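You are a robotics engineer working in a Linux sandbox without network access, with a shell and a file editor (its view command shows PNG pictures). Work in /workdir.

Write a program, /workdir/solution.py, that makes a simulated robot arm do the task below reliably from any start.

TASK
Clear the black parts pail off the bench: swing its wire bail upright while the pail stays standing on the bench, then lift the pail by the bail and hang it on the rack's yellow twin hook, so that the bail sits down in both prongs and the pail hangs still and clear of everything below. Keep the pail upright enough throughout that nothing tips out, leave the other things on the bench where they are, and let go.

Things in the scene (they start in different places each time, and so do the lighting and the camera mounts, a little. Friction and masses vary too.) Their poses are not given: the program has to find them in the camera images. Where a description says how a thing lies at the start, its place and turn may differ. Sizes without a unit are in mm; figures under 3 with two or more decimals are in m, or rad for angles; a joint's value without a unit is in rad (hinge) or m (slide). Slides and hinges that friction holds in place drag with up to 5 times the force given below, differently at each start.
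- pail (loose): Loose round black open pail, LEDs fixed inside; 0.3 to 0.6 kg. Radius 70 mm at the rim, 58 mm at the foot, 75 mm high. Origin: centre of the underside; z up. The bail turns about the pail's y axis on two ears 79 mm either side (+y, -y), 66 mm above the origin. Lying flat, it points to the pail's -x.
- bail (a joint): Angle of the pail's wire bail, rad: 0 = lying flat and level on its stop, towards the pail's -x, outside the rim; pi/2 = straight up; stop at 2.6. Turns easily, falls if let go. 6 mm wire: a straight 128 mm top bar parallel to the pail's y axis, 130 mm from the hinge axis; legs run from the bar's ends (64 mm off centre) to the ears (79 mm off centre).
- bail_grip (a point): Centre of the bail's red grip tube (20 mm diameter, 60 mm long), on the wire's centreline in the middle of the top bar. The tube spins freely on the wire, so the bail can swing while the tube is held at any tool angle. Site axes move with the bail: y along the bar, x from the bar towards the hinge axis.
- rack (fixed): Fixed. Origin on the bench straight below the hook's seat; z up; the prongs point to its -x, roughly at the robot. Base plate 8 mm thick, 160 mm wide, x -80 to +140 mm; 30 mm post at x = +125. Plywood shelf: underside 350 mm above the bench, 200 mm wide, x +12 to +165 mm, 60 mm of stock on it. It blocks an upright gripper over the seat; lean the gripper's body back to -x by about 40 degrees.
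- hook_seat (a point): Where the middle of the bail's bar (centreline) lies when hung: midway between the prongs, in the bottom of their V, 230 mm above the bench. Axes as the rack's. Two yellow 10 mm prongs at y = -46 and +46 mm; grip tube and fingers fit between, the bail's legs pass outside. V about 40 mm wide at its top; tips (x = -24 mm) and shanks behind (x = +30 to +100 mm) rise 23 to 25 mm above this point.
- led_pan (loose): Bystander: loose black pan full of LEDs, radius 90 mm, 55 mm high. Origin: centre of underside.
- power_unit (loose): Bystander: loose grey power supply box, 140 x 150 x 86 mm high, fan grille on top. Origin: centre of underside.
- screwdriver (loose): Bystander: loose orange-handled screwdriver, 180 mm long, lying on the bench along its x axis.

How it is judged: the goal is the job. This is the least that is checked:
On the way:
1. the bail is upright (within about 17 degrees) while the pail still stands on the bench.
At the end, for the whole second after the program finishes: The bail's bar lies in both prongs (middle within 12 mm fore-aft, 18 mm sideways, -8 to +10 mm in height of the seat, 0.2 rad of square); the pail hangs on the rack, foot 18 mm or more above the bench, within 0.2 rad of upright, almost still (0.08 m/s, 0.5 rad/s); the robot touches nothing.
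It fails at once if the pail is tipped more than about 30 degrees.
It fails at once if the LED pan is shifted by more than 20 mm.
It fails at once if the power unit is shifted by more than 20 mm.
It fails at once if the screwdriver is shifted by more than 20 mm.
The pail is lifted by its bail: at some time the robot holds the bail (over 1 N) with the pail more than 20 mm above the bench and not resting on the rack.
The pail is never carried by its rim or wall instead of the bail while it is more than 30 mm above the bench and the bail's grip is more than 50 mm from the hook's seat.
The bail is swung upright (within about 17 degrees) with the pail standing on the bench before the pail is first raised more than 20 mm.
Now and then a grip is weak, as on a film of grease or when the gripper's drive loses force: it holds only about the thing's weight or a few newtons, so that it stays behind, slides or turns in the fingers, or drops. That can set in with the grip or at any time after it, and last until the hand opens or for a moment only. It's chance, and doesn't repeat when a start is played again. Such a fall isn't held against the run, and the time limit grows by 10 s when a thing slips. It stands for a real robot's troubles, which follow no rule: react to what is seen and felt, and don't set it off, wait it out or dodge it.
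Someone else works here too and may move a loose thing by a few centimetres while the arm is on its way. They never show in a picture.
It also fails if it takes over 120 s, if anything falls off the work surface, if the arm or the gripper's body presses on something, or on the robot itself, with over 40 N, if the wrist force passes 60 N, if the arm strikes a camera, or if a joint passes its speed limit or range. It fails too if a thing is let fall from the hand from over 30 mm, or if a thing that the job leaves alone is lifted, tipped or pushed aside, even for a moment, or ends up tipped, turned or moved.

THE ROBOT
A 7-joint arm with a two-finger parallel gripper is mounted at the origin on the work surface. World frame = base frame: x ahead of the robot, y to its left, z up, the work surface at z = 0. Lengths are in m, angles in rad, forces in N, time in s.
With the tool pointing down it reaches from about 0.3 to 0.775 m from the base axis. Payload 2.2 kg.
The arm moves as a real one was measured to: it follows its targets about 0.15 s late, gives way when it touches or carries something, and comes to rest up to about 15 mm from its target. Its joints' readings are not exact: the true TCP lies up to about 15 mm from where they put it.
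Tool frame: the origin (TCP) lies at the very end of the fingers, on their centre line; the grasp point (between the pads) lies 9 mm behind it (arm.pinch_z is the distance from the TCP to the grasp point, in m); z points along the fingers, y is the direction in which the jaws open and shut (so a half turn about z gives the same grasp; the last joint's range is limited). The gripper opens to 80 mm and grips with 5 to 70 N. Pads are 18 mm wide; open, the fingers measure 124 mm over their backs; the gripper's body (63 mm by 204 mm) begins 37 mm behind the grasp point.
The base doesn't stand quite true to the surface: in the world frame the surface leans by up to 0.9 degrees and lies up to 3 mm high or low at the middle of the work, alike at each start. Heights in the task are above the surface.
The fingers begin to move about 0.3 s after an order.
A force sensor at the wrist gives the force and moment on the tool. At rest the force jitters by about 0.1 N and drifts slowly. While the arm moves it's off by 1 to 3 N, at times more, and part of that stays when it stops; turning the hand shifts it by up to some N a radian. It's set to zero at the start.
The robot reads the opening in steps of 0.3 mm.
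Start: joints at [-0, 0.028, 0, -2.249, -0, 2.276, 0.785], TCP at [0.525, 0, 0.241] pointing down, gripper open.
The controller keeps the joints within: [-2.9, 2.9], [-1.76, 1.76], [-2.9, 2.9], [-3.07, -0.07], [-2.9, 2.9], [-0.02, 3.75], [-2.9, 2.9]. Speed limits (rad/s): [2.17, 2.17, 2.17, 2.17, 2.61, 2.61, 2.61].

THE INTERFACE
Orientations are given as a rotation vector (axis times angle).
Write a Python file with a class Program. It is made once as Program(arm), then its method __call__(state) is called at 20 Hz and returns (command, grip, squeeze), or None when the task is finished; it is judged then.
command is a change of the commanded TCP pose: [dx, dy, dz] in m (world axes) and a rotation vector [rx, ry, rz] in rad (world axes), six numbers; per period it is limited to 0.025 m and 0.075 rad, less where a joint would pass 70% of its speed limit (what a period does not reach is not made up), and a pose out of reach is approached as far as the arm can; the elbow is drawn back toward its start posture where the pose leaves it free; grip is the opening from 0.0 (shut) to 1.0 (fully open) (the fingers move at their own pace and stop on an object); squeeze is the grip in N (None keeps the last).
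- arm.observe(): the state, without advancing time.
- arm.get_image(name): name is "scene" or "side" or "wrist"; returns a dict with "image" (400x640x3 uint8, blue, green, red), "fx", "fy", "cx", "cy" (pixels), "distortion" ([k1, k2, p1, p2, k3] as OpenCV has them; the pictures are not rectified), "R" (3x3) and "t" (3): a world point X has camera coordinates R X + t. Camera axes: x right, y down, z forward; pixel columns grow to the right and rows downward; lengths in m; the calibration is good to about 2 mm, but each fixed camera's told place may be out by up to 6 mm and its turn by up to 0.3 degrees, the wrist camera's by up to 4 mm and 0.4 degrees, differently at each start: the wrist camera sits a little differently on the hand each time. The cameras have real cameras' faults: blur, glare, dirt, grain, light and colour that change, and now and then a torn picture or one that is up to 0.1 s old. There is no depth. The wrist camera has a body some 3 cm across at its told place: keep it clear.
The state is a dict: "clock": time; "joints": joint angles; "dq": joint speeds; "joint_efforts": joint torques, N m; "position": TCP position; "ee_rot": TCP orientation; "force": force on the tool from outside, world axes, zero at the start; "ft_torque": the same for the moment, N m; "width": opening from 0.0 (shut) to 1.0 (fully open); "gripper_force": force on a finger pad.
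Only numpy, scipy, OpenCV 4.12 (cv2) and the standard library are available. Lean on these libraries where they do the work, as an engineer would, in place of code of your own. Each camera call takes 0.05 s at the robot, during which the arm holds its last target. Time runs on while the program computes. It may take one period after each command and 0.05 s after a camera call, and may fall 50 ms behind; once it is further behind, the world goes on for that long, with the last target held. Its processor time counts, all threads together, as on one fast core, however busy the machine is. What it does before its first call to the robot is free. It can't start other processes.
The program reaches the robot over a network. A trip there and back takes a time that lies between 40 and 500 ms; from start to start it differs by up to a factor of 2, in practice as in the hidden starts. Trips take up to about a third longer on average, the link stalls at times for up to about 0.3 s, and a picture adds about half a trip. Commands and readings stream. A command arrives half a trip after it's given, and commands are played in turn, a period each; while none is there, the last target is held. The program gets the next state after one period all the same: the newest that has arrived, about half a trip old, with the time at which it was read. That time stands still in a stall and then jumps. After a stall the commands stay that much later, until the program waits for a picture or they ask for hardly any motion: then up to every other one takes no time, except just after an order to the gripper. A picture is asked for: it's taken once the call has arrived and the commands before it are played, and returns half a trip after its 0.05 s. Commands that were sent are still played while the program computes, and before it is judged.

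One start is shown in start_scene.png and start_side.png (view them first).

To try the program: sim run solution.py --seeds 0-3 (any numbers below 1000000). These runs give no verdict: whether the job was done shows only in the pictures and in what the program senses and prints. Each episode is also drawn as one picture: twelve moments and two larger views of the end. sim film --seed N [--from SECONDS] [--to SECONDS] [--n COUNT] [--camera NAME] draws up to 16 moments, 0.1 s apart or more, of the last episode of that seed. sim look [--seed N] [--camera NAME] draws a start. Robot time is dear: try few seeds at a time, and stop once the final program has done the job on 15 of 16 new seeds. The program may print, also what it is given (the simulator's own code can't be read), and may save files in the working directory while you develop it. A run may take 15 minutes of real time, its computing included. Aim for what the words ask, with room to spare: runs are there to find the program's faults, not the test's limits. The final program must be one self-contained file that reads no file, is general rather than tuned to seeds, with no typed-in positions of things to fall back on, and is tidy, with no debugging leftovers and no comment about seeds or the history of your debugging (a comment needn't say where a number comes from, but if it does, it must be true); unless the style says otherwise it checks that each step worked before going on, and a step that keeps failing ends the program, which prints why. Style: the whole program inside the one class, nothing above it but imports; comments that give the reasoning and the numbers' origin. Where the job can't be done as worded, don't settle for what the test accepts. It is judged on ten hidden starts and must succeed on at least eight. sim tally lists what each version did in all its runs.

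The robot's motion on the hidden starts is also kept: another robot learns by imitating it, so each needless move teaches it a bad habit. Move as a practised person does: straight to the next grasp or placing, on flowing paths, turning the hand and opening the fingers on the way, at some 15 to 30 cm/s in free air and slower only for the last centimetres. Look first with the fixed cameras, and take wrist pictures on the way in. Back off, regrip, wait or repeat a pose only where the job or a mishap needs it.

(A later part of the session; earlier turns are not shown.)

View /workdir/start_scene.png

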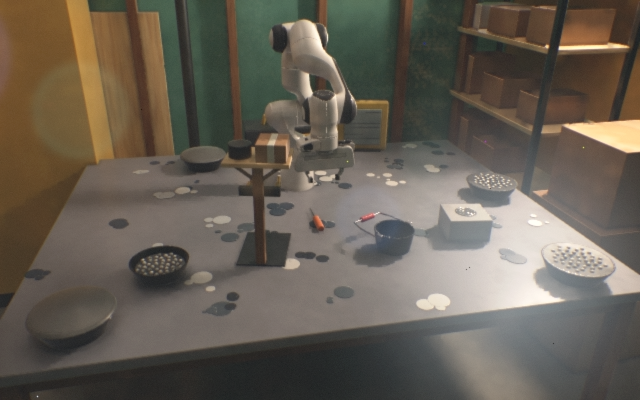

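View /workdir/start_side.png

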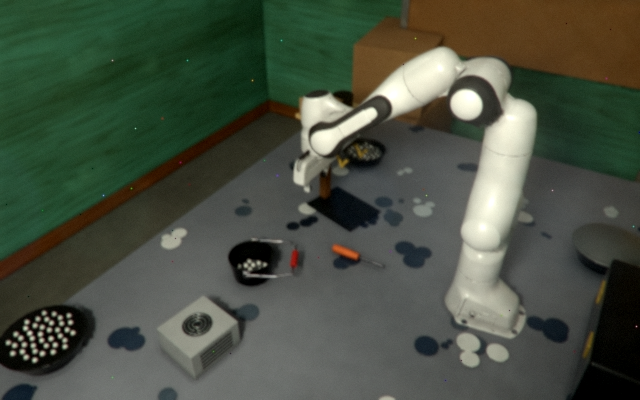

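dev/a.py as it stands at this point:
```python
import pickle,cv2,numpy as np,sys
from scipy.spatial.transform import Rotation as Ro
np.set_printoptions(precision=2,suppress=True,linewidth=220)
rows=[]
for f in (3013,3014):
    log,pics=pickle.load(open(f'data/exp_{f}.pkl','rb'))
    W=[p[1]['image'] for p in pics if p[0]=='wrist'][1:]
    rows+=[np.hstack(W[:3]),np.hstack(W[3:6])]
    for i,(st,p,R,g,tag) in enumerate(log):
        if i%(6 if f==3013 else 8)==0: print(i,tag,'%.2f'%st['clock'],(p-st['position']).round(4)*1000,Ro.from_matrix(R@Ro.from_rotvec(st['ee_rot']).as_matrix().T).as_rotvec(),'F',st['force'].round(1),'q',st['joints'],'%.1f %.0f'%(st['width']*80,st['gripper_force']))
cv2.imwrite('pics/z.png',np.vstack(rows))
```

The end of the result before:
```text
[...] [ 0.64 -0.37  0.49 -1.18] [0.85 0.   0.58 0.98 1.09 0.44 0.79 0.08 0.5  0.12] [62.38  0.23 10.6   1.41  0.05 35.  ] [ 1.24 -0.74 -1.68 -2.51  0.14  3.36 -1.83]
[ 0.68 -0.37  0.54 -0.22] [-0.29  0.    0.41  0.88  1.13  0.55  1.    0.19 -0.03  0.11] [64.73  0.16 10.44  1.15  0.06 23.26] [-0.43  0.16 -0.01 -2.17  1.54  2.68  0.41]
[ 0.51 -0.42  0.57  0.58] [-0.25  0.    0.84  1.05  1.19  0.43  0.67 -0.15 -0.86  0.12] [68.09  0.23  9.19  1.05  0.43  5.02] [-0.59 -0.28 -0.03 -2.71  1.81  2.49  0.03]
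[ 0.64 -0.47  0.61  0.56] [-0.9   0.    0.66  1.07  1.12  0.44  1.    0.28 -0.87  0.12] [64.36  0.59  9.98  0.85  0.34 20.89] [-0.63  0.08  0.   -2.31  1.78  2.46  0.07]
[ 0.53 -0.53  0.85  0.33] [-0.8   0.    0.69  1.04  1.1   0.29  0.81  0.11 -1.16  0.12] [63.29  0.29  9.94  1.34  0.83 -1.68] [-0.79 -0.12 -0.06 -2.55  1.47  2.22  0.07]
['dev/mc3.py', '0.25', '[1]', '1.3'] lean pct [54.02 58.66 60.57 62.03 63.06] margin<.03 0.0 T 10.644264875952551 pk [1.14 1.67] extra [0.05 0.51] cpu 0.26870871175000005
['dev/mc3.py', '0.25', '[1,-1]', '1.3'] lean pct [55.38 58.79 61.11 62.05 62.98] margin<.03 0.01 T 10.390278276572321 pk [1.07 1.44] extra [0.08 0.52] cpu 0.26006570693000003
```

```bash
cd /workdir; cat > solution.py <<'E'
import cv2
import numpy as np
from scipy.ndimage import maximum_filter1d, uniform_filter1d
from scipy.optimize import least_squares
from scipy.spatial import ConvexHull
from scipy.spatial.transform import Rotation


class Program:
    """Swing the pail's bail upright, carry the pail by it and hang it on the twin hook.

    Things are found by fitting their outlines to the pictures: first with all three cameras, then
    with the wrist camera just before the grasp and just before the hook. That camera shares the
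    error of the joint readings, so the error drops out.

    The jaws close across the grip tube, which puts the long side of the gripper's body fore and
    aft. To pass the shelf it has to lean by about 60 degrees, close to what the wrist can do, so
    the carry is rehearsed on a model of the arm to choose when to lean and when to turn.

    A thing's pose is (x, y, z, rotation vector). A hand pose is (x, y, z, yaw, lean): where the
    tube lies in the fingers, the heading square to the tube, and the body's backward lean.
    Units are m, rad, N and s.
    """

    class Mishap(Exception):
        """A step went wrong in a way that a fresh look and another try may mend."""

    class Failure(Exception):
        """The job cannot go on."""

    PERIOD = 0.05
    TRIES = 3

    # Sizes from the task.
    HINGE_Z, BAIL_R, BAIL_STOP = 0.066, 0.130, 2.6
    SEAT = np.array([0, 0, 0.230])
    FULL_WIDTH = 0.080
    # Centre line of a prong as (x, z) from the seat, measured in wrist pictures.
    PRONG = np.array([[-0.024, 0.018], [-0.0115, 0.0045], [0, -0.016], [0.0115, 0.0045], [0.030, 0.019],
                      [0.094, 0.019]])
    # Heights and fore-aft places of the bar's centre when it rests on the V's front slope: that
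    # line moved out by the two radii, 5 + 3 mm. The tip's crest is at (-24, 26) mm.
    SLOPE_Z, SLOPE_X = (0, 0.009, 0.0235), (0, -0.005, -0.018)

    # 56 mm leaves 18 mm either side of the tube and keeps the front finger off the rim, 60 mm away.
    OPEN, RELEASE, SHUT = 0.056, 0.044, 0.0
    SQUEEZE = 50.0
    # Measured: the arm sinks about 9 mm under a 6 N pail.
    SAG_PER_N = 0.0015
    # Where the wrist camera looks from: above the tube, and in front of the seat.
    ABOVE = 0.065
    BEFORE_HOOK = np.array([-0.080, 0, 0.042])
    # Felt with the empty hand: below a lean of 56 degrees the body meets the shelf's edge while the
    # bar comes down the V, and each further degree adds about 1.2 mm of room.
    LEAN_WANTED, LEAN_TOUCHING, ROOM_PER_RAD = np.radians(63), np.radians(56), 0.07

    # The arm is a Franka Panda: its links as (a, d, quarter turns of twist), with the hand's length
    # added to the last.
    LINKS = ((0, 0.333, 0), (0, 0, -1), (0, 0.316, 1), (0.0825, 0, 1), (-0.0825, 0.384, -1), (0, 0, 1),
             (0.088, 0.2192, 1))
    Q_START = np.array([0, 0.028, 0, -2.249, 0, 2.276, 0.785])
    Q_LOW = np.array([-2.9, -1.76, -2.9, -3.07, -2.9, -0.02, -2.9])
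    Q_HIGH = np.array([2.9, 1.76, 2.9, -0.07, 2.9, 3.75, 2.9])
    # Half of the limits: the controller drops motion above 70 %, and the model is not exact.
    Q_SPEED = 0.5 * np.array([2.17, 2.17, 2.17, 2.17, 2.61, 2.61, 2.61])
    # How fast (1/s) the controller draws each joint back to its start: a fit to logged moves, then
    # two variations of it. A route has to work with all three.
    PULLS = np.array([[-0.04, 0.4, 0.6, -0.54, 0.24, -0.68, 0],
                      [0, 0.6, 0.8, 0, 0.2, 0, 0],
                      [0, 0.4, 0.4, 0, 0.32, 0, 0]])
    FREE_SPEED, SWING_SPEED, NEAR_SPEED, TURN_SPEED = 0.24, 0.17, 0.11, 1.2
    # The pail's weight hangs about 0.16 m below the bar and so swings with a period of 0.8 s.
    # Averaging a path over one period leaves it without swing.
    PENDULUM = 0.8

    # The ranges of a route's free choices, its "style": lean at the grasp, with the bail up, before
    # the hook and in it; start and length of the leaning as shares of the carry; two shifts in the
    # timing of the turn; and how wide the carry goes round the rack's front.
    STYLE_LOW = np.array([0.1, 0.1, 0.8, 0.85, -0.3, 0.3, -1.0, -1.0, 0.0])
    STYLE_HIGH = np.array([0.55, 1.0, 1.12, 1.12, 0.7, 1.0, 1.0, 1.0, 0.12])

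    DARK, RED, YELLOW, WARM, EDGE = range(5)

    def __init__(self, arm):
        self.arm = arm
        self.build_models()
        self.random = np.random.default_rng(0)
        self.opening = self.FULL_WIDTH
        self.pinch = np.array([0, 0, -arm.pinch_z])
        self.held = self.pinch          # the tube's centre in the tool frame
        self.trim = np.zeros(6)         # added to the wanted pose to make up for friction and sag
        self.next_trim = self.trim
        self.mount = None               # the wrist camera's pose on the hand
        self.steps = None

    def __call__(self, state):
        self.state = state
        if self.steps is None:
            self.target = self.tool_pose()
            # The hand starts with its jaws along y; with the camera on the left that is -90 degrees.
            self.hand = np.r_[self.tube_position(), -np.pi / 2, 0]
            self.joints = state["joints"]
            self.steps = self.job()
        try:
            position, turn = next(self.steps)
        except StopIteration:
            return None
        except self.Failure as why:
            print("Stopped:", why)
            return None
        command = np.r_[position - self.target[0], Rotation.from_matrix(turn @ self.target[1].T).as_rotvec()]
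        self.target = position, turn
        return command, self.opening / self.FULL_WIDTH, self.SQUEEZE

    # ------------------------------------------------------------------ the job

    def job(self):
        # At the start the bail lies flat; once dropped it may also have fallen to its far stop.
        self.survey(bails=(0,), with_rack=True)
        for _ in range(self.TRIES + 1):
            try:
                yield from self.grasp()
                yield from self.swing_and_carry()
                yield from self.hang()
                print("The pail hangs on the hook.")
                return
            except self.Mishap as why:
                print("Mishap:", why)
            yield from self.let_go()
            if self.is_seated(self.tube_on_hook()):
                print("The pail hangs on the hook.")
                return
            self.survey(bails=(0, self.BAIL_STOP), with_rack=False)
        raise self.Failure("the pail could not be hung in %d tries" % (self.TRIES + 1))

    def survey(self, bails, with_rack):
        """Find the pail, and the rack if asked, with all three cameras."""
        for _ in range(self.TRIES):
            views = [self.look(name) for name in ("scene", "side", "wrist")]
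            if with_rack:
                self.rack, match = self.find_rack(views)
                if match < 0.25:
                    continue
            found = [(*self.find_pail(views, bail), bail) for bail in bails]
            self.pail, match, self.bail = max(found, key=lambda f: f[1])
            if match < 0.2:
                continue
            if abs(self.pail[5]) > np.pi / 2:
                # Turned half round, the pail looks the same with its bail on the other side.
                self.pail[3:] = 0, 0, self.pail[5] - np.pi * np.sign(self.pail[5])
                self.bail = np.pi - self.bail
            return
        raise self.Failure("the pail or the rack cannot be made out in the pictures")

    def grasp(self):
        """Go to the grip tube, looking once on the way in, and close the jaws on it."""
        self.anchor()
        self.held = self.pinch
        self.style = self.choose_style()
        self.opening = self.OPEN
        yield from self.follow(self.legs(self.style)["approach"], self.FREE_SPEED, 0.5, self.bump_check(15))
        yield from self.hold(0.2)
        self.refind_pail()
        self.anchor()
        yield from self.follow(self.legs(self.style)["descent"], self.NEAR_SPEED, 0.4, self.bump_check(8))

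        # The fingers start 0.3 s after the order: time for a last picture, in case the pail has been
        # moved, and for choosing the carry again from where the joints really are.
        self.opening = self.SHUT
        yield from self.hold(0.2)
        self.refind_pail()
        miss = self.place(self.pail, self.tube_at(self.bail)) - self.tube_position()
        if np.linalg.norm(miss) > 0.014:
            raise self.Mishap("the tube is not between the fingers")
        self.style = self.choose_style(self.style)
        yield from self.wait_for(lambda: self.state["gripper_force"] > 2 and self.width() < 0.024
                                 or self.width() < 0.012, 2.5)
        if not 0.012 < self.width() < 0.024:
            raise self.Mishap("the jaws did not close on the tube")
        self.anchor()
        self.unloaded = self.state["force"][2]

    def refind_pail(self):
        tube = self.place(self.pail, self.tube_at(self.bail))
        for _ in range(self.TRIES):
            pail, match = self.find_pail([self.look("wrist")], self.bail, near=np.r_[tube, self.pail[5]])
            if match > 0.35:
                self.pail = pail
                return
        raise self.Mishap("the wrist camera does not show the pail where it was")

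    def swing_and_carry(self):
        legs = self.legs(self.style)
        yield from self.follow(legs["swing"], self.SWING_SPEED, 0.4, self.grip_check(15))
        yield from self.follow(legs["carry"], self.FREE_SPEED, self.PENDULUM, self.grip_check(20))

    def hang(self):
        """Set the bar into the V, let go, and see that it stays there."""
        for _ in range(self.TRIES):
            yield from self.line_up()
            if (yield from self.set_down()):
                yield from self.let_go()
                tube = self.tube_on_hook()
                if self.is_seated(tube):
                    return
                if tube is None:
                    raise self.Mishap("the pail did not stay on the hook")
                print("The bar is not down in both prongs: taking it again.")
                yield from self.retake(tube)
            else:
                print("The bar did not go into the V: lifting it out again.")
            # Out the way it came in: up the front slope and over the tips.
            way = [[-0.018, 0, 0.04], self.BEFORE_HOOK]
            yield from self.follow([self.at_hook(p, self.hand[4]) for p in way], self.NEAR_SPEED, 0.4,
                                   self.grip_check(25))
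        raise self.Failure("the bar does not settle in the hook")

    def line_up(self):
        """Measure the hook and the tube in one picture, so that the camera's own error drops out."""
        for _ in range(self.TRIES + 1):
            yield from self.hold(0.2)
            view = self.look("wrist")
            self.grip_check(20)()
            position, turn = view["tool"]
            tube, tube_match = self.find_tube(view, position + turn @ self.held, self.hand[3])
            self.hide_load(view, tube)
            rack, rack_match = self.find_hook(view)
            if tube_match < 0.3 or rack_match < 0.3:
                continue
            self.rack = rack
            held = turn.T @ (tube[:3] - position)
            self.hand[:3] += turn @ (held - self.held)
            self.held = held
            self.anchor()
            wanted = self.at_hook(self.BEFORE_HOOK, self.hand[4])
            if np.linalg.norm(wanted[:3] - self.tube_position()) < 0.035 and \
                    np.linalg.norm(self.next_trim[3:] - self.trim[3:]) < 0.15:
                return
            yield from self.follow([wanted], self.NEAR_SPEED, 0.4, self.grip_check(20))
        raise self.Failure("the hand cannot be lined up with the hook")

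    def set_down(self):
        """Bring the bar over the tips and down until the prongs bear the pail; say whether they do."""
        loaded = self.state["force"].copy()
        weight = np.clip(self.unloaded - loaded[2], 3, 6)       # 0.3 to 0.6 kg
        way, rest = self.way_in(self.best_lean(), weight)
        try:
            yield from self.follow(way, self.NEAR_SPEED, 0.5, self.bump_check(14))
        except self.Mishap:
            return False
        for _ in range(self.TRIES):
            yield from self.settle()
            if self.width() < 0.012:
                raise self.Mishap("the tube slipped out of the fingers at the hook")
            x, y, z = self.from_seat(self.tube_position()) - rest
            if self.state["force"][2] - loaded[2] > 0.5 * weight:
                return abs(x) < 0.010 and abs(y) < 0.011 and z < 0.007
            yield from self.follow([self.hand - [0, 0, 0.005, 0, 0]], self.NEAR_SPEED, 0.3)
        return False

    def way_in(self, lean, weight):
        """The path from before the hook into the V, and where the bar is to come to rest.

        It keeps to the front slope, away from the shelf. Where the wrist cannot lean far enough
        for the whole way, the bar is set on that slope, well past the crest, to slide home.
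        """
        room = (lean - self.LEAN_TOUCHING) * self.ROOM_PER_RAD
        lowest = np.interp(room, (-0.003, 0, 0.0015), (0.018, 0.012, 0))
        rest = np.array([np.interp(lowest, self.SLOPE_Z, self.SLOPE_X), 0, lowest])
        down = [[np.interp(z, self.SLOPE_Z, self.SLOPE_X) + np.clip(room / 2, 0, 0.004), 0, z]
                for z in np.linspace(0.028, lowest + 0.008, 3)]
        # The arm rises as the load comes off it, so the target goes on below the place of rest.
        sink = [0, 0, self.SAG_PER_N * weight + (0.002 if lowest == 0 else 0)]
        way = [[-0.045, 0, 0.039], [-0.022, 0, 0.038], *down, rest, rest - sink]
        return [self.at_hook(p, lean) for p in way], rest

    def best_lean(self):
        """The lean nearest to the wanted one that the joints allow all the way into the hook."""
        leans = np.linspace(self.LEAN_WANTED, 0.8, 16)
        ways = np.stack([self.fill([self.hand] + self.way_in(lean, 0)[0]) for lean in leans[[0, -1]]], 1)
        share = np.linspace(0, 1, len(leans))[:, None]
        _, margin, _ = self.rehearse(ways[:, :1] * (1 - share) + ways[:, 1:] * share, self.NEAR_SPEED)
        return leans[np.argmax(np.minimum(margin, 0.07))]

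    def let_go(self):
        """Open the jaws and draw them back along the fingers, which also leads away from the shelf."""
        self.opening = max(self.opening, self.RELEASE)
        yield from self.wait_for(lambda: self.width() > 0.028, 3.0)
        if self.width() <= 0.028:
            raise self.Failure("the jaws do not open")
        back = -0.055 * self.tool_poses(self.hand)[1][:, 2]
        yield from self.follow([self.hand + np.r_[back, 0, 0]], self.SWING_SPEED, 0.4)
        yield from self.hold(0.2)

    def tube_on_hook(self):
        """The tube's pose, if the wrist camera shows it on or near the hook."""
        if np.linalg.norm(self.from_seat(self.tube_position())) > 0.15:
            return None
        for _ in range(2):
            view = self.look("wrist")
            tube, match = self.find_tube(view, self.place(self.rack, self.SEAT), self.rack[5])
            if match > 0.35:
                self.hide_load(view, tube)
                rack, match = self.find_hook(view)
                if match > 0.3:
                    self.rack = rack
                return tube
        return None

    def is_seated(self, tube):
        # Inside the task's 12, 18 and 8 mm by about what the picture may be out.
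        return tube is not None and (np.abs(self.from_seat(tube[:3])) < (0.009, 0.015, 0.006)).all()

    def retake(self, tube):
        self.anchor()
        self.held = self.pinch
        yield from self.follow([np.r_[tube[:3], self.hand[3:]]], self.NEAR_SPEED, 0.4, self.bump_check(10))
        self.opening = self.SHUT
        yield from self.wait_for(lambda: self.width() < 0.022, 2.5)
        yield from self.hold(0.2)

    # ------------------------------------------------------------------ senses

    def width(self):
        return self.state["width"] * self.FULL_WIDTH

    def tool_pose(self):
        return self.state["position"], Rotation.from_rotvec(self.state["ee_rot"]).as_matrix()

    def tube_position(self):
        position, turn = self.tool_pose()
        return position + turn @ self.held

    def from_seat(self, point):
        return Rotation.from_rotvec(self.rack[3:]).inv().apply(point - self.rack[:3]) - self.SEAT

    def bump_check(self, limit):
        """A check that fails once the wrist force has changed by more than the limit."""
        before = self.state["force"].copy()

        def check():
            if np.linalg.norm(self.state["force"] - before) > limit:
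                raise self.Mishap("the hand ran into something")
        return check

    def grip_check(self, limit):
        """The same, and it also fails once the jaws have closed well below the tube's 20 mm."""
        bump = self.bump_check(limit)

        def check():
            if self.width() < 0.012:
                raise self.Mishap("the tube slipped out of the fingers")
            bump()
        return check

    # ------------------------------------------------------------------ moving

    def tool_poses(self, hands):
        """TCP positions and rotation matrices for hand poses, with the wrist camera on the left."""
        yaw, lean = hands[..., 3], hands[..., 4]
        x = np.stack([-np.sin(yaw), np.cos(yaw), 0 * yaw], -1)
        z = np.stack([np.sin(lean) * np.cos(yaw), np.sin(lean) * np.sin(yaw), -np.cos(lean)], -1)
        turn = np.stack([x, np.cross(z, x), z], -1)
        return hands[..., :3] - turn @ self.held, turn

    def anchor(self):
        """With the arm at rest, note how far it is from its target; the next move makes that up."""
        position, turn = self.tool_pose()
        self.next_trim = np.r_[self.target[0] - position, Rotation.from_matrix(self.target[1] @ turn.T).as_rotvec()]
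        self.joints = self.state["joints"]

    def hold(self, seconds):
        for _ in range(round(seconds / self.PERIOD)):
            yield self.target

    def wait_for(self, condition, seconds):
        for _ in range(round(seconds / self.PERIOD)):
            if condition():
                return
            yield self.target

    def settle(self):
        """Wait until the readings, which come late, show the arm at rest."""
        yield from self.hold(0.2)
        for _ in range(15):
            before = self.state
            yield from self.wait_for(lambda: self.state["clock"] > before["clock"] + 0.09, 0.6)
            if np.linalg.norm(self.state["position"] - before["position"]) < 0.0005:
                return

    @staticmethod
    def fill(way):
        """Halve each step of a path, which keeps the arm model's steps small."""
        way = np.asarray(way)
        return np.insert(way, range(1, len(way)), (way[:-1] + way[1:]) / 2, axis=0)

    def follow(self, way, speed, smoothing, check=None):
        """Move through hand poses in one stroke, slowing where a joint would be too fast.

        A running mean over the smoothing time gives the gentle start and stop and rounds the corners.
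        """
        way = self.fill([self.hand, *way])
        durations, _, joints = self.rehearse(way[:, None], speed)
        self.joints = joints[0, 0]
        times = np.r_[0, np.cumsum(durations)]
        window = round(smoothing / self.PERIOD)
        ticks = np.arange(-window // 2, times[-1] / self.PERIOD + window / 2 + 2) * self.PERIOD
        hands = np.stack([np.interp(ticks, times, column) for column in way.T], 1)
        hands = uniform_filter1d(uniform_filter1d(hands, window, 0, mode="nearest"), 3, 0, mode="nearest")
        trim = self.trim
        for i, self.hand in enumerate(hands):
            self.trim = trim + (self.next_trim - trim) * self.ease((i + 1) / min(len(hands), 14))
            position, turn = self.tool_poses(self.hand)
            yield position + self.trim[:3], Rotation.from_rotvec(self.trim[3:]).as_matrix() @ turn
            if check:
                check()

    # ------------------------------------------------------------------ choosing the route

    @staticmethod
    def ease(u):
        u = np.clip(u, 0, 1)
        return u * u * (3 - 2 * u)

    def at_hook(self, offset, lean):
        return np.r_[self.place(self.rack, self.SEAT + offset), self.rack[5], lean]

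    def legs(self, style):
        """The route's parts as arrays of hand poses; a table of styles adds a middle axis."""
        grasp_lean, top_lean, near_lean, hook_lean, begin, length, shift1, shift2, berth = style.T
        near_lean = np.clip(near_lean, hook_lean - 0.2, hook_lean)
        top_lean = np.clip(top_lean, grasp_lean, near_lean)

        def pose(point, yaw, lean):
            return np.stack(np.broadcast_arrays(*point, yaw, lean), -1)

        def shares(count):
            return np.arange(1, count + 1).reshape(-1, *[1] * style.ndim) / count

        def line(a, b, count):
            return a + shares(count) * (b - a)

        up, yaw = np.array([0, 0, 1.0, 0, 0]), self.pail[5]
        grasp = pose(self.place(self.pail, self.tube_at(self.bail)), yaw, grasp_lean)

        # The arc ends 3 mm low, about the arm's own error, so the pail stays on the bench.
        swing = np.array([pose(self.place(self.pail, self.tube_at(self.bail + u * (np.pi / 2 - self.bail))), yaw,
                               grasp_lean + u * (top_lean - grasp_lean)) - 0.003 * u * up
                          for u in shares(10).ravel()])

        # The carry is a Bezier curve that first rises straight, clear of the screwdriver, and comes
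        # round the rack's front.
        top, end = swing[-1], pose(self.at_hook(self.BEFORE_HOOK, 0)[:3], self.rack[5], near_lean)
        risen, round_front = top + 0.11 * up, end + 0.3 * (top - end) * (1 - up)
        round_front[..., :2] -= np.multiply.outer(berth, [np.cos(self.rack[5]), np.sin(self.rack[5])])
        risen[..., 3] += 0.4 * (self.rack[5] - yaw) + shift1
        round_front[..., 3] += shift2
        u = shares(32)
        carry = sum(weight * u ** k * (1 - u) ** (4 - k) * point for k, (weight, point) in
                    enumerate(zip((1, 4, 6, 4, 1), (top, top + 0.08 * up, risen, round_front, end))))
        first, now, last = (self.ease((v - begin) / length) for v in (0, u[..., 0], 1))
        carry[..., 4] = top_lean + (near_lean - top_lean) * (now - first) / np.maximum(last - first, 1e-6)

        over, seat = (pose(self.at_hook(p, 0)[:3], self.rack[5], hook_lean) for p in ([-0.02, 0, 0.038], [0, 0, 0]))
        return {"approach": line(self.hand, grasp + self.ABOVE * up, 10),
                "descent": np.array([grasp + 0.03 * up, grasp]),
                "swing": swing, "carry": carry,
                "hook": np.concatenate([line(end, over, 5), line(over, seat, 3)])}

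    def choose_style(self, earlier=None):
        """Random search for the quickest plain route that ends with enough lean."""
        span = self.STYLE_HIGH - self.STYLE_LOW
        styles = self.STYLE_LOW + span * self.random.random((500 if earlier is None else 200, len(span)))
        styles[::2, 0] = self.STYLE_LOW[0]
        if earlier is not None:
            # The hand is on the tube already.
            styles[:, 0], span[0] = earlier[0], 0
            styles[0] = earlier
        parts = ("approach", "descent", "swing", "carry", "hook")[0 if earlier is None else 2:]
        styles = styles[np.argsort(self.rate(styles, parts, 1)[0])[:20]]
        for spread in (0.15, 0.1, 0.05) if earlier is None else (0.1, 0.05):
            parents = np.resize(styles, (80, len(span)))
            children = parents + spread * span * self.random.standard_normal(parents.shape)
            styles = np.vstack([styles, np.clip(children, self.STYLE_LOW, self.STYLE_HIGH)])
            cost, gap = self.rate(styles, parts, len(self.PULLS))
            order = np.argsort(cost)
            styles = styles[order[:10]]
        if gap[order[0]] < -0.02:
            raise self.Failure("the pail stands too close to the rack to be taken by its bail")
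        return styles[0]

    def rate(self, styles, parts, variants):
        """Each style's cost, counted in seconds, and its least distance from the rack."""
        legs = self.legs(styles)
        way = np.concatenate([np.broadcast_to(self.hand, (1, len(styles), 5))] + [legs[part] for part in parts])
        durations, margin, joints = self.rehearse(way, self.FREE_SPEED * 0.8, variants)
        gap = self.rack_gap(way[3:-len(legs["hook"]):2])
        turns = np.diff(legs["carry"][..., 3], axis=0)
        needless_turn = np.abs(turns).sum(0) - np.abs(turns.sum(0))
        cost = (durations.sum(0) + 2 * durations[-len(legs["hook"]):].sum(0)
                + 30 * np.maximum(self.LEAN_WANTED - styles[:, 3], 0)
                + 80 * np.maximum(0.08 - margin, 0) + 3 * np.maximum(0.2 - margin, 0)
                + 400 * np.maximum(0.02 - gap, 0)
                + 2.5 * needless_turn
                + 8 * styles[:, 0]          # an upright hand stays above the bystanders
                + 2 * np.ptp(joints, axis=0).max(1))
        return cost, gap

    def rack_gap(self, way):
        """Least distance along each route between the rack and balls that cover hand and bar."""
        # In the tool frame: the body's two ends, the camera, the wrist, the bar's ends.
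        balls = np.array([[0, 0.07, -0.075, 0.04], [0, -0.07, -0.075, 0.04], [0.084, -0.018, -0.092, 0.025],
                          [0, 0, -0.16, 0.065], [0, 0, -0.24, 0.065], [0.07, 0, -0.009, 0.015],
                          [-0.07, 0, -0.009, 0.015]])
        # The shelf with its stock, and the hook.
        boxes = np.array([[[0.012, -0.1, 0.35], [0.165, 0.1, 0.425]], [[-0.03, -0.052, 0.21], [0.14, 0.052, 0.255]]])
        position, turn = self.tool_poses(way)
        centres = position[..., None, :] + balls[:, :3] @ turn.swapaxes(-1, -2)
        centres = (centres - self.rack[:3]) @ Rotation.from_rotvec(self.rack[3:]).as_matrix()
        gaps = [np.linalg.norm(centres - np.clip(centres, *box), axis=-1) - balls[:, 3] for box in boxes]
        return np.min(gaps, axis=(0, 1, 3))

    def kinematics(self, joints):
        """TCP position, rotation matrix and Jacobian for each row of joint angles."""
        x, y, z = np.tile(np.eye(3)[:, None], (1, len(joints), 1))
        angles = (joints - [0, 0, 0, 0, 0, 0, np.pi / 4]).T[..., None]      # the hand is mounted at 45 degrees
        position, axes, origins = 0, [], []
        for (a, d, twist), cos, sin in zip(self.LINKS, np.cos(angles), np.sin(angles)):
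            if twist:
                y, z = twist * z, -twist * y
            position = position + a * x + d * z
            x, y = cos * x + sin * y, cos * y - sin * x
            axes.append(z)
            origins.append(position)
        axes = np.stack(axes, 1)
        jacobian = np.concatenate([np.cross(axes, position[:, None] - np.stack(origins, 1)), axes], 2)
        return position, np.stack([x, y, z], 2), jacobian.swapaxes(1, 2)

    def rehearse(self, ways, speed, variants=len(PULLS)):
        """Play paths (step, path, hand pose) on the model of the controller.

        Returns each step's duration, each path's least distance from a joint limit, and the final
        joint angles for each variation of the model.
        """
        count = ways.shape[1]
        steps = np.diff(ways, axis=0)
        durations = np.maximum(np.linalg.norm(steps[..., :3], axis=-1) / speed,
                               np.linalg.norm(steps[..., 3:], axis=-1) / self.TURN_SPEED) + 1e-4
        positions, turns = self.tool_poses(np.tile(ways, (1, variants, 1)))
        pulls = np.repeat(self.PULLS[:variants], count, 0)
        joints = np.tile(self.joints, (variants * count, 1))
        margin, stretch = np.full(len(joints), np.inf), []
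        for i in range(len(ways)):
            duration = np.tile(durations[i - 1], variants) * (i > 0)
            position, turn, jacobian = self.kinematics(joints)
            error = np.c_[positions[i] - position, 0.5 * np.cross(turn, turns[i], axis=1).sum(2)]
            pull = (1.4 * duration[:, None] * pulls * (self.Q_START - joints))[..., None]
            transpose = jacobian.swapaxes(1, 2)
            step = (pull + transpose @ np.linalg.solve(jacobian @ transpose + 1e-5 * np.eye(6),
                                                       error[..., None] - jacobian @ pull))[..., 0]
            step /= np.maximum(np.abs(step).max(1, keepdims=True) / 0.5, 1)
            joints = joints + step
            if i:
                stretch.append(np.abs(step / self.Q_SPEED).max(1) / (duration + 0.01))
                margin = np.minimum(margin, np.minimum(self.Q_HIGH - joints, joints - self.Q_LOW).min(1))
        # Slow down a step early and late too: the elbow may not swing just when the model says.
        stretch = maximum_filter1d(np.reshape(stretch, (-1, variants, count)).max(1), 3, axis=0)
        return (np.maximum(durations, (durations + 0.01) * stretch), margin.reshape(variants, count).min(0),
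                joints.reshape(variants, count, 7))

    # ------------------------------------------------------------------ shapes

    @staticmethod
    def grid(*axes):
        return np.stack(np.meshgrid(*axes, indexing="ij"), -1).reshape(-1, len(axes)).astype(float)

    @staticmethod
    def rod(a, b, radius_a, radius_b, sides=24):
        """The corners of a round rod or cone from a to b."""
        a, b = np.asarray(a, float), np.asarray(b, float)
        angles = np.arange(sides) * 2 * np.pi / sides
        ring = np.c_[np.cos(angles), np.sin(angles)] @ np.linalg.svd((b - a)[None])[2][1:]
        return np.vstack([a + radius_a * ring, b + radius_b * ring])

    @staticmethod
    def solid(corners, colour, spacing):
        """Points along the edges of a convex solid, as rows of: place, edge direction, the normals
        of the two faces that meet there, and the colour map in which the solid stands out."""
        hull, rows = ConvexHull(corners), []
        for i, (facet, neighbours) in enumerate(zip(hull.simplices, hull.neighbors)):
            for k, j in enumerate(neighbours):
                n1, n2 = hull.equations[i, :3], hull.equations[j, :3]
                if j < i or n1 @ n2 > 0.9999:
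                    continue
                a, b = corners[np.delete(facet, k)]
                length = np.linalg.norm(b - a)
                count = round(length / spacing)
                rows += [np.r_[a + (b - a) * (m + 0.5) / count, (b - a) / length, n1, n2, colour]
                         for m in range(count)]
        return np.array(rows)

    def tube_at(self, bail):
        return np.array([-self.BAIL_R * np.cos(bail), 0, self.HINGE_Z + self.BAIL_R * np.sin(bail)])

    def build_models(self):
        """Outline models. The cross plate and the struts were measured in wrist pictures."""
        solid, grid, rod = self.solid, self.grid, self.rod
        self.tube_model = solid(rod([0, -0.03, 0], [0, 0.03, 0], 0.01, 0.01), self.RED, 0.003)
        self.body_model = solid(rod([0, 0, 0], [0, 0, 0.075], 0.058, 0.070, 48), self.DARK, 0.010)
        plate = grid([-0.08, 0.14], [-0.08, 0.08], [0, 0.008])
        post = grid([0.11, 0.14], [-0.015, 0.015], [0.008, 0.21])
        self.rack_model = np.vstack([solid(plate, self.DARK, 0.012), solid(post, self.WARM, 0.015),
                                     solid(grid([0.012, 0.165], [-0.1, 0.1], [0.35, 0.362]), self.WARM, 0.015)])
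        # From the wrist the hook stands against a wall that may be as yellow as the prongs, so any
        # edge counts there, and all the parts around the prongs help.
        parts = [solid(plate, self.EDGE, 0.015), solid(post, self.EDGE, 0.012),
                 solid(grid([0.11, 0.14], [-0.015, 0.015], [0.27, 0.35]), self.EDGE, 0.008),
                 solid(grid([0.094, 0.108], [-0.0645, 0.0645], [0.235, 0.263]), self.EDGE, 0.004),
                 solid(grid([0.012, 0.165], [-0.1, 0.1], [0.35, 0.3505]), self.EDGE, 0.006)]
        for side in (-1, 1):
            strut = rod([0.124, side * 0.020, 0.3045], [0.124, side * 0.074, 0.345], 0.005, 0.005)
            line = [self.SEAT + [x, side * 0.046, z] for x, z in self.PRONG]
            parts += [solid(strut, self.EDGE, 0.006)]
            parts += [solid(rod(a, b, 0.005, 0.005), self.EDGE, 0.004) for a, b in zip(line, line[1:])]
        self.hook_model = np.vstack(parts)

    # ------------------------------------------------------------------ seeing

    @staticmethod
    def place(poses, points):
        """World coordinates of a thing's points, for one pose or a table of them."""
        turns = Rotation.from_rotvec(poses[..., 3:6]).as_matrix()
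        return points @ turns.swapaxes(-1, -2) + (poses[:3] if poses.ndim == 1 else poses[:, None, :3])

    @staticmethod
    def project(view, points):
        """Pixels of world points; these lenses have radial distortion only."""
        camera = points @ view["R"].T + view["t"]
        xy = camera[..., :2] / np.maximum(camera[..., 2:], 1e-3)
        r2 = np.minimum(xy[..., :1] ** 2 + xy[..., 1:] ** 2, 4.0)
        k1, k2, _, _, k3 = view["distortion"]
        return xy * (1 + r2 * (k1 + r2 * (k2 + r2 * k3))) * [view["fx"], view["fy"]] + [view["cx"], view["cy"]]

    def look(self, name):
        """Take a picture and turn it into colour maps relative to the grey bench, which cancels the light."""
        view = dict(self.arm.get_image(name))
        self.state = self.arm.observe()
        image = cv2.GaussianBlur(view["image"].astype(np.float32), (0, 0), 0.8)
        view["size"] = np.array(image.shape[1::-1])
        pixels = self.project(view, self.grid(np.linspace(0.2, 0.9, 30), np.linspace(-0.6, 0.6, 45), [0]))
        columns, rows = pixels[((pixels >= 0) & (pixels < view["size"])).all(1)].astype(int).T
        # The 0.25 keeps the grain in dark places from passing for colour.
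        b, g, r = cv2.split(cv2.log(image / (np.median(image[rows, columns], 0) + 1) + 0.25))
        # The red map is lowered by yellow, which tells the tube from the orange screwdriver.
        maps = [float(np.log(1.25)) - (b + g + r) / 3, r - g - np.maximum(g - b, 0), g - b, r - b]
        slope = sum(cv2.magnitude(*(cv2.Sobel(m, -1, *d) for d in ((1, 0), (0, 1)))) for m in (maps[0], maps[2]))
        view["maps"] = maps + [cv2.GaussianBlur(np.minimum(slope, 0.6), (0, 0), 2)]
        view["eye"] = -view["R"].T @ view["t"]
        view["hidden"] = np.zeros(image.shape[:2], np.uint8)
        if name == "wrist":
            if self.mount is None:
                position, turn = self.tool_pose()
                self.mount = turn.T @ (view["eye"] - position), view["R"] @ turn
            turn = view["R"].T @ self.mount[1]
            view["tool"] = position, turn = view["eye"] - turn @ self.mount[0], turn
            self.hide(view, position + self.grid([-0.032, 0.032], [-0.102, 0.102], [-0.075, -0.044]) @ turn.T)
        return view

    def hide(self, view, corners):
        pixels = np.clip(self.project(view, corners), -2000, 2000).astype(np.int32)
        cv2.fillConvexPoly(view["hidden"], cv2.convexHull(pixels), 1)

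    def hide_load(self, view, tube):
        """Mask the fingers and the hanging pail, a little oversize, so that only the rack is fitted."""
        position, turn = view["tool"]
        for side in (-1, 1):
            inner = self.width() / 2
            finger = np.vstack([self.grid([-0.012, 0.012], side * (inner + np.array([-0.003, out])), [z])
                                for z, out in ((0.002, 0.016), (-0.046, 0.028))])
            self.hide(view, position + finger @ turn.T)
        level = np.r_[tube[:3], 0, 0, tube[5]]
        for a, b, radius_a, radius_b in (([0, -0.032, 0], [0, 0.032, 0], 0.012, 0.012),
                                         ([0, -0.068, 0], [0, 0.068, 0], 0.005, 0.005),
                                         ([0, 0.064, 0], [0, 0.079, -0.045], 0.005, 0.008),
                                         ([0, 0.079, -0.045], [0, 0.079, -0.13], 0.008, 0.015),
                                         ([0, 0, -0.118], [0, 0, -0.2], 0.078, 0.068)):
            self.hide(view, self.place(level, self.rod(a, b, radius_a, radius_b, 12)))

    def best_poses(self, views, poses, probes, keep):
        """The poses that put the probes (points, colour map, weight) on the most colour."""
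        score = np.zeros(len(poses))
        for chunk in np.array_split(np.arange(len(poses)), len(poses) // 20000 + 1):    # remap's size limit
            for points, colour, weight in probes:
                world = self.place(poses[chunk], points)
                for view in views:
                    pixels = self.project(view, world).astype(np.float32)
                    seen = cv2.remap(view["maps"][colour], pixels, None, cv2.INTER_LINEAR)
                    score[chunk] += weight * np.clip(seen, 0, 0.6).mean(1)
        return poses[np.argsort(-score)[:keep]]

    def search(self, views, poses, probes, step):
        """The best of the poses, improved by trying its neighbours at one and half a step."""
        best = self.best_poses(views, poses, probes, 6)
        for scale in (1, 0.5):
            moves = self.grid(*[(-s * scale, 0, s * scale) if s else [0] for s in step])
            best = self.best_poses(views, (best[:, None] + moves).reshape(-1, 6), probes, 4)
        return best[0]

    def outline(self, view, model, pose):
        """The model's rows that lie on its outline and in sight."""
        rays = Rotation.from_rotvec(pose[3:6]).inv().apply(view["eye"] - pose[:3]) - model[:, :3]
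        model = model[((rays * model[:, 6:9]).sum(1) > 0) != ((rays * model[:, 9:12]).sum(1) > 0)]
        pixels = self.project(view, self.place(pose, model[:, :3]))
        inside = ((pixels > 2) & (pixels < view["size"] - 3)).all(1)
        return model[inside][view["hidden"][tuple(pixels[inside, ::-1].round().astype(int).T)] == 0]

    def find_edges(self, view, model, pose, reach):
        """Look across the outline, up to reach pixels either way, for where the colour falls off.

        Returns the points that have such an edge, their outward normals, the edges' pixels, and
        the number of points tried.
        """
        model = self.outline(view, model, pose)
        points = model[:, :3]
        if not len(model):
            return points, points[:, :2], points[:, :2], 0
        pixels, along, outward = (self.project(view, self.place(pose, points + 1e-4 * d))
                                  for d in (0, model[:, 3:6], model[:, 6:9] + model[:, 9:12]))
        normals = (along - pixels) @ [[0, 1], [-1, 0]]
        normals *= (np.sign(((outward - pixels) * normals).sum(1)) / (np.linalg.norm(normals, axis=1) + 1e-12))[:, None]
        offsets = np.arange(-reach - 1, reach + 1.01, 0.25)
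        lines = (pixels[:, None] + offsets[:, None] * normals[:, None]).astype(np.float32)
        profiles = np.array([cv2.remap(m, lines, None, cv2.INTER_LINEAR, borderMode=cv2.BORDER_REPLICATE)
                             for m in view["maps"][:self.EDGE]])
        falls, offsets = profiles[..., :-8] - profiles[..., 8:], offsets[4:-4]      # over two pixels
        fall = np.choose(model[:, 12:].astype(int), [*falls, np.linalg.norm(falls[:self.WARM], axis=0)])
        crests = (fall > 0.06) & (fall >= np.roll(fall, 1, 1)) & (fall >= np.roll(fall, -1, 1))
        crests[:, [0, -1]] = False
        best = (crests * np.sqrt(np.abs(fall)) * np.exp(-(offsets / reach) ** 2)).argmax(1)
        found = crests.any(1)
        return points[found], normals[found], (pixels + offsets[best, None] * normals)[found], len(points)

    def fit(self, views, model, pose, doubt):
        """Fit a pose, known to within doubt, to the edges; also return the share of the outline that matches.

        A seventh unknown takes up the blur, which makes a thing look larger or smaller all round.
        """
        start = x = np.r_[pose, 0]
        doubt = np.r_[doubt, 0.5]
        for reach in (9, 6, 4, 3):
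            edges = [self.find_edges(view, model, x, reach) for view in views]

            def misfit(x):
                return np.concatenate([((self.project(view, self.place(x, points)) - pixels) * normals).sum(1) + x[6]
                                       for view, (points, normals, pixels, _) in zip(views, edges)])

            def residuals(x):
                # A Cauchy loss for the edges, so that stray ones do not pull, but not for the doubt.
                scaled = misfit(x) / (reach / 3)
                return np.r_[np.sign(scaled) * np.sqrt(np.log1p(scaled ** 2)), (x - start) / doubt]

            x = least_squares(residuals, x, x_scale=doubt, max_nfev=5).x
        return x[:6], (np.abs(misfit(x)) < 1.5).sum() / max(sum(e[3] for e in edges), 40)

    def find_rack(self, views):
        """Search the arm's reach for a dark plate with a brown post, its prongs roughly towards the robot."""
        def border(out):
            xs, ys = np.linspace(-0.08 - out, 0.14 + out, 5), np.linspace(-0.08 - out, 0.08 + out, 5)
            return np.vstack([self.grid(xs, ys[[0, -1]], [0.006]), self.grid(xs[[0, -1]], ys[1:-1], [0.006])])

        heights = np.linspace(0.03, 0.19, 5)
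        probes = [(border(-0.012), self.DARK, 1), (border(0.017), self.DARK, -1),
                  (self.grid([0.125], [0], heights), self.WARM, 1),
                  (self.grid([0.125], [-0.04, 0.04], heights), self.WARM, -1)]
        poses = self.grid(np.arange(0.35, 0.81, 0.018), np.arange(-0.5, 0.51, 0.018), [0], [0], [0],
                          np.arange(-0.75, 0.76, 0.15))
        # Nothing stands between the scene camera and the rack, so it does the first sifting.
        poses = self.best_poses(views[:1], poses, probes, 1500)
        pose = self.search(views, poses, probes, (0.008, 0.008, 0, 0, 0, 0.06))
        return self.fit(views, self.rack_model, pose, (0.01, 0.01, 0.002, 0.002, 0.002, 0.1))

    def find_hook(self, view):
        """Correct the rack's pose in a wrist picture; readings and fixed cameras differ by up to 2 cm."""
        probes = [(self.outline(view, self.hook_model, self.rack)[::2, :3], self.EDGE, 1)]
        if len(probes[0][0]) < 20:
            return self.rack, 0
        shifts = np.arange(-0.021, 0.022, 0.007)
        poses = self.rack + self.grid(shifts, shifts, shifts[1:-1], [0], [0], (-0.04, 0, 0.04))
        pose = self.search([view], poses, probes, (0.003, 0.003, 0.003, 0, 0, 0.02))
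        return self.fit([view], self.hook_model, pose, (0.01, 0.01, 0.01, 0.01, 0.01, 0.03))

    def tube_probes(self):
        """Red along the tube, and none beyond its ends."""
        return [(self.grid((-0.005, 0.005), np.linspace(-0.027, 0.027, 7), [0]), self.RED, 2),
                (self.grid((-0.004, 0.004), (-0.04, 0.04), [0]), self.RED, -0.5)]

    def find_tube(self, view, near, yaw):
        shifts = np.arange(-0.024, 0.025, 0.006)
        poses = np.r_[near, 0, 0, yaw] + self.grid(shifts, shifts, shifts, [0], [0], [0])
        ends = self.grid([0], (-0.02, 0, 0.02), [0])
        beside = np.vstack([ends + 0.016 * np.cross([0, 1, 0], ray / np.linalg.norm(ray)) * side for side in (-1, 1)
                            for ray in [Rotation.from_rotvec([0, 0, -yaw]).apply(near - view["eye"]) * [1, 0, 1]]])
        pose = self.search([view], poses, self.tube_probes() + [(beside, self.RED, -1)], (0.003, 0.003, 0.003, 0, 0, 0))
        return self.fit([view], self.tube_model, pose, (0.01, 0.01, 0.01, 0.04, 0.04, 0.04))

    def find_pail(self, views, bail, near=None):
        """Find the red tube with the dark pail behind it: anywhere, or near (x, y, z, yaw) of the tube."""
        tube = self.tube_at(bail)
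        if near is None:
            xs, ys, z = np.arange(0.2, 0.85, 0.008), np.arange(-0.55, 0.55, 0.008), tube[2]
            yaws = np.linspace(-np.pi, np.pi, 48, endpoint=False)
        else:
            xs, ys = near[:2, None] + np.arange(-0.08, 0.08, 0.005)
            z, yaws = near[2], near[3] + np.linspace(-0.7, 0.7, 15)
        spot = [(self.grid((-0.005, 0.005), (-0.005, 0.005), [0]), self.RED, 1)]
        spots = self.best_poses(views, self.grid(xs, ys, [z], [0], [0], [0]), spot, 60)
        poses = (spots[:, None] + np.outer(yaws, np.eye(6)[5])).reshape(-1, 6)
        wall = self.rod([0, 0, 0.03], [0, 0, 0.07], 0.055, 0.062, 10) - tube
        pose = self.search(views, poses, self.tube_probes() + [(wall, self.DARK, 1)], (0.004, 0.004, 0, 0, 0, 0.06))
        pose[:3] = self.place(pose, -tube)
        model = np.vstack([self.tube_model + np.r_[tube, np.zeros(10)], self.body_model])
        return self.fit(views, model, pose, (0.01, 0.01, 0.006, 0.005, 0.005, 0.1))
E
cat > dev/wrap.py <<'E'


import pickle, os, time
Base = Program
class Program(Base):
    def __init__(s, arm):
        np.set_printoptions(precision=3, suppress=True, linewidth=200)
        s.log=[]; s.pics=[]; s.tag=''; s.ev=[]
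        super().__init__(arm)
    def say(s,*a): print('%.1f'%s.state['clock'],*a)
    def __call__(s, st):
        try: r=super().__call__(st)
        except Exception:
            import traceback; print(traceback.format_exc()); r=None
        s.log.append((st,*s.target,s.opening,s.tag,s.hand.copy()))
        if r is None:
            q=np.array([l[0]['joints'] for l in s.log]); print('margin',np.minimum(s.Q_HIGH-q,q-s.Q_LOW).min().round(2),'file',os.getpid())
            pickle.dump((s.log,s.pics),open('/workdir/data/run_%d.pkl'%os.getpid(),'wb'))
        return r
    def look(s,n):
        v=super().look(n); s.pics.append((n,{k:x for k,x in v.items() if k not in('maps','hidden')},s.state,dict(hand=s.hand.copy(),held=s.held,rack=getattr(s,'rack',None),pail=getattr(s,'pail',None),fits=[]))); return v
    def fit(s,views,model,pose,doubt):
        r=super().fit(views,model,pose,doubt)
        name={id(s.hook_model):'hook',id(s.rack_model):'rack',id(s.tube_model):'tube'}.get(id(model),'pail')
        s.pics[-1][3]['fits'].append((name,model,*r)); s.fits=getattr(s,'fits',[])+['%s %.2f'%(name,r[1])]
        if VERB: s.say(name,r[0],'%.2f'%r[1])
        return r
    def choose_style(s,e=None):
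        t=time.process_time(); r=super().choose_style(e)
        if VERB or e is not None: s.say('style',r,'cpu %.2f'%(time.process_time()-t),'rack',s.rack[[0,1,5]],'pail',s.pail[[0,1,5]])
        return r
    def anchor(s):
        super().anchor()
        if VERB: s.say('anchor',(s.next_trim-s.trim)*1000,'q',s.joints)
    def set_down(s):
        s.say('lined',s.from_seat(s.tube_position())*1000,'held',s.held*1000,'q',s.joints,'F',s.state['force']); k=len(s.log); f0=s.state['force']
        r=yield from super().set_down()
        R=s.tool_pose()[1]; P=np.array([s.from_seat(l[0]['position']+Rotation.from_rotvec(l[0]['ee_rot']).apply(s.held)) for l in s.log[k:]])*1000
        i=np.argmax(P[:,0]>-24); F=np.array([l[0]['force']-f0 for l in s.log[k:]])
        s.say('down',r,s.from_seat(s.tube_position())*1000,'crest',P[i],'lean %.1f/%.1f'%(np.degrees(np.arccos(-R[2,2])),np.degrees(s.hand[4])),'dF',s.state['force']-f0,'maxFxy %.1f'%np.linalg.norm(F[:,:2],axis=1).max())
        return r
    def is_seated(s,t):
        s.say('seated?',None if t is None else (s.from_seat(t[:3])*1000,round(t[5]-s.rack[5],2)),' '.join(s.fits)); return super().is_seated(t)
E
cat > dev/go.sh <<'E'
#!/bin/bash
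cd /workdir; (cat solution.py; echo "VERB=${2:-0}"; cat dev/wrap.py) > dev/dbg.py; sim run dev/dbg.py --seeds $1 | sed 's/(forces smoothed.*limit)//' | grep -v '^  printed'
E
chmod +x dev/go.sh; dev/go.sh 3,9 1
```

```text
seed 3: ran (18.86 s, 0.74 s of it while the program computed)
  peaks : {'wrist_N': 8.51, 'joint_speed': 0.53}; upsets: ['pail was moved 25 mm at 2.9 s']
    1.4 rack [ 0.596  0.143 -0.001 -0.    -0.001 -0.246] 0.63
    1.4 pail [ 0.534 -0.167  0.002 -0.001  0.005 -0.07 ] 0.60
    1.4 anchor [-0.002  0.004 -0.004  0.016  0.003 -0.011] q [-0.     0.03   0.    -2.248 -0.     2.276  0.785]
    1.4 style [ 0.1    0.564  0.887  1.116  0.378  1.    -0.046 -0.079  0.113] cpu 0.18 rack [ 0.596  0.143 -0.246] pail [ 0.534 -0.167 -0.07 ]
    4.9 pail [ 0.523 -0.143  0.     0.004 -0.001 -0.057] 0.88
    4.9 anchor [  1.466  -0.606  -0.635  -5.549 -23.758   8.906] q [-0.226  0.019 -0.144 -2.67   0.075  2.76  -1.145]
    6.8 pail [ 0.525 -0.143 -0.    -0.    -0.004 -0.048] 0.84
    6.8 style [ 0.1    0.514  0.856  1.12   0.382  1.     0.051 -0.137  0.107] cpu 0.09 rack [ 0.596  0.143 -0.246] pail [ 0.525 -0.143 -0.048]
    7.1 anchor [ 1.333 -1.234  0.275 -3.494  6.875 -1.169] q [-0.311  0.209  0.014 -2.72   0.236  3.029 -1.26 ]
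    12.5 tube [ 0.515  0.158  0.262 -0.062  0.006 -0.21 ] 0.75
    12.5 hook [ 0.591  0.15   0.004  0.021 -0.    -0.258] 0.84
    12.5 anchor [  4.871   2.687  11.074   1.763 -33.294  -6.005] q [-1.149 -0.638  1.569 -2.65   0.061  3.305  0.03 ]
    12.5 lined [-76.366  -6.231  27.233] held [-1.332  2.128 -8.984] q [-1.149 -0.638  1.569 -2.65   0.061  3.305  0.03 ] F [-0.275 -0.001 -6.699]
    14.7 down True [ 1.333 -0.044 -1.534] crest [-20.165  -1.65   30.141] lean 64.4/63.0 dF [-7.357 -1.386  9.41 ] maxFxy 8.0
    17.3 tube [ 0.596  0.14   0.23   0.022 -0.004 -0.235] 0.89
    17.3 hook [ 0.59   0.15   0.003  0.024 -0.001 -0.246] 0.87
    17.3 seated? (array([ 7.422, -2.984, -2.677]), np.float64(0.01)) rack 0.63 pail 0.60 pail 0.88 pail 0.84 tube 0.75 hook 0.84 tube 0.89 hook 0.87
    The pail hangs on the hook.
    margin 0.19 file 6702
seed 9: ran (23.77 s, 0.75 s of it while the program computed)
  peaks : {'wrist_N': 7.05, 'joint_speed': 0.68}; upsets: ['pail was moved 22 mm at 3.7 s']
    1.2 rack [ 0.524  0.164 -0.005  0.001 -0.     0.283] 0.45
    1.2 pail [ 0.667 -0.139  0.006 -0.    -0.007  0.684] 0.50
    1.2 anchor [ 0.006  0.011  0.005 -0.    -0.014  0.021] q [-0.     0.03   0.    -2.248 -0.     2.276  0.785]
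    1.2 style [ 0.128  0.125  0.878  0.852  0.478  0.513 -0.02  -0.643  0.097] cpu 0.18 rack [0.524 0.164 0.283] pail [ 0.667 -0.139  0.684]
    5.0 pail [ 0.635 -0.156  0.001  0.004 -0.002  0.726] 0.80
    5.0 anchor [ 3.048  0.715  1.229 14.151 -5.688 12.342] q [-0.506  0.413  0.118 -2.064  0.088  2.535 -1.928]
    7.0 pail [ 0.643 -0.162 -0.003 -0.001 -0.     0.693] 0.33
    7.5 pail [ 0.637 -0.155 -0.001  0.    -0.001  0.741] 0.68
    7.5 style [ 0.128  0.116  0.916  0.85   0.517  0.518  0.072 -0.61   0.09 ] cpu 0.09 rack [0.524 0.164 0.283] pail [ 0.637 -0.155  0.741]
    7.5 anchor [  1.517  -1.093   0.216 -16.575 -23.672  -5.612] q [-0.559  0.533  0.119 -2.082  0.129  2.628 -2.084]
    12.9 tube [ 0.452  0.133  0.262 -0.056 -0.01   0.315] 0.70
    12.9 hook [ 0.53   0.16   0.007  0.033 -0.01   0.285] 0.82
    12.9 anchor [ -2.585   6.055   8.019  23.974 -25.899 -10.439] q [ 0.714 -0.179 -0.335 -2.894  0.288  3.561 -1.042]
    12.9 lined [-78.694   4.672  25.62 ] held [-2.479  3.225 -9.098] q [ 0.714 -0.179 -0.335 -2.894  0.288  3.561 -1.042] F [-0.427  0.064 -5.935]
    14.9 down True [-15.004   0.759  21.03 ] crest [-21.184   0.717  25.778] lean 52.6/50.4 dF [-3.608 -0.938  7.846] maxFxy 3.8
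    17.3 tube [0.551 0.146 0.223 0.032 0.002 0.308] 0.91
    17.3 hook [ 0.529  0.16   0.008  0.035 -0.006  0.29 ] 0.82
    17.3 seated? (array([ 18.692, -12.59 , -13.793]), np.float64(0.02)) rack 0.45 pail 0.50 pail 0.80 pail 0.33 pail 0.68 tube 0.70 hook 0.82 tube 0.91 hook 0.82
    The bar is not down in both prongs: taking it again.
    17.3 anchor [ -5.58   -3.912  -9.367 -37.885  49.834   8.639] q [ 0.448 -0.123 -0.152 -2.836  0.029  3.653 -0.795]
    Mishap: the tube slipped out of the fingers
    22.3 tube [0.535 0.152 0.234 0.045 0.004 0.309] 0.88
    22.3 hook [ 0.532  0.158  0.007  0.029 -0.014  0.287] 0.77
    22.3 seated? (array([ 5.273, -1.063, -3.183]), np.float64(0.02)) rack 0.45 pail 0.50 pail 0.80 pail 0.33 pail 0.68 tube 0.70 hook 0.82 tube 0.91 hook 0.82 tube 0.88 hook 0.77
    The pail hangs on the hook.
    margin 0.05 file 6703
seed 3 drawn, picture: /workdir/pics/film_17_3.png
seed 9 drawn, picture: /workdir/pics/film_17_9.png
2 run
```

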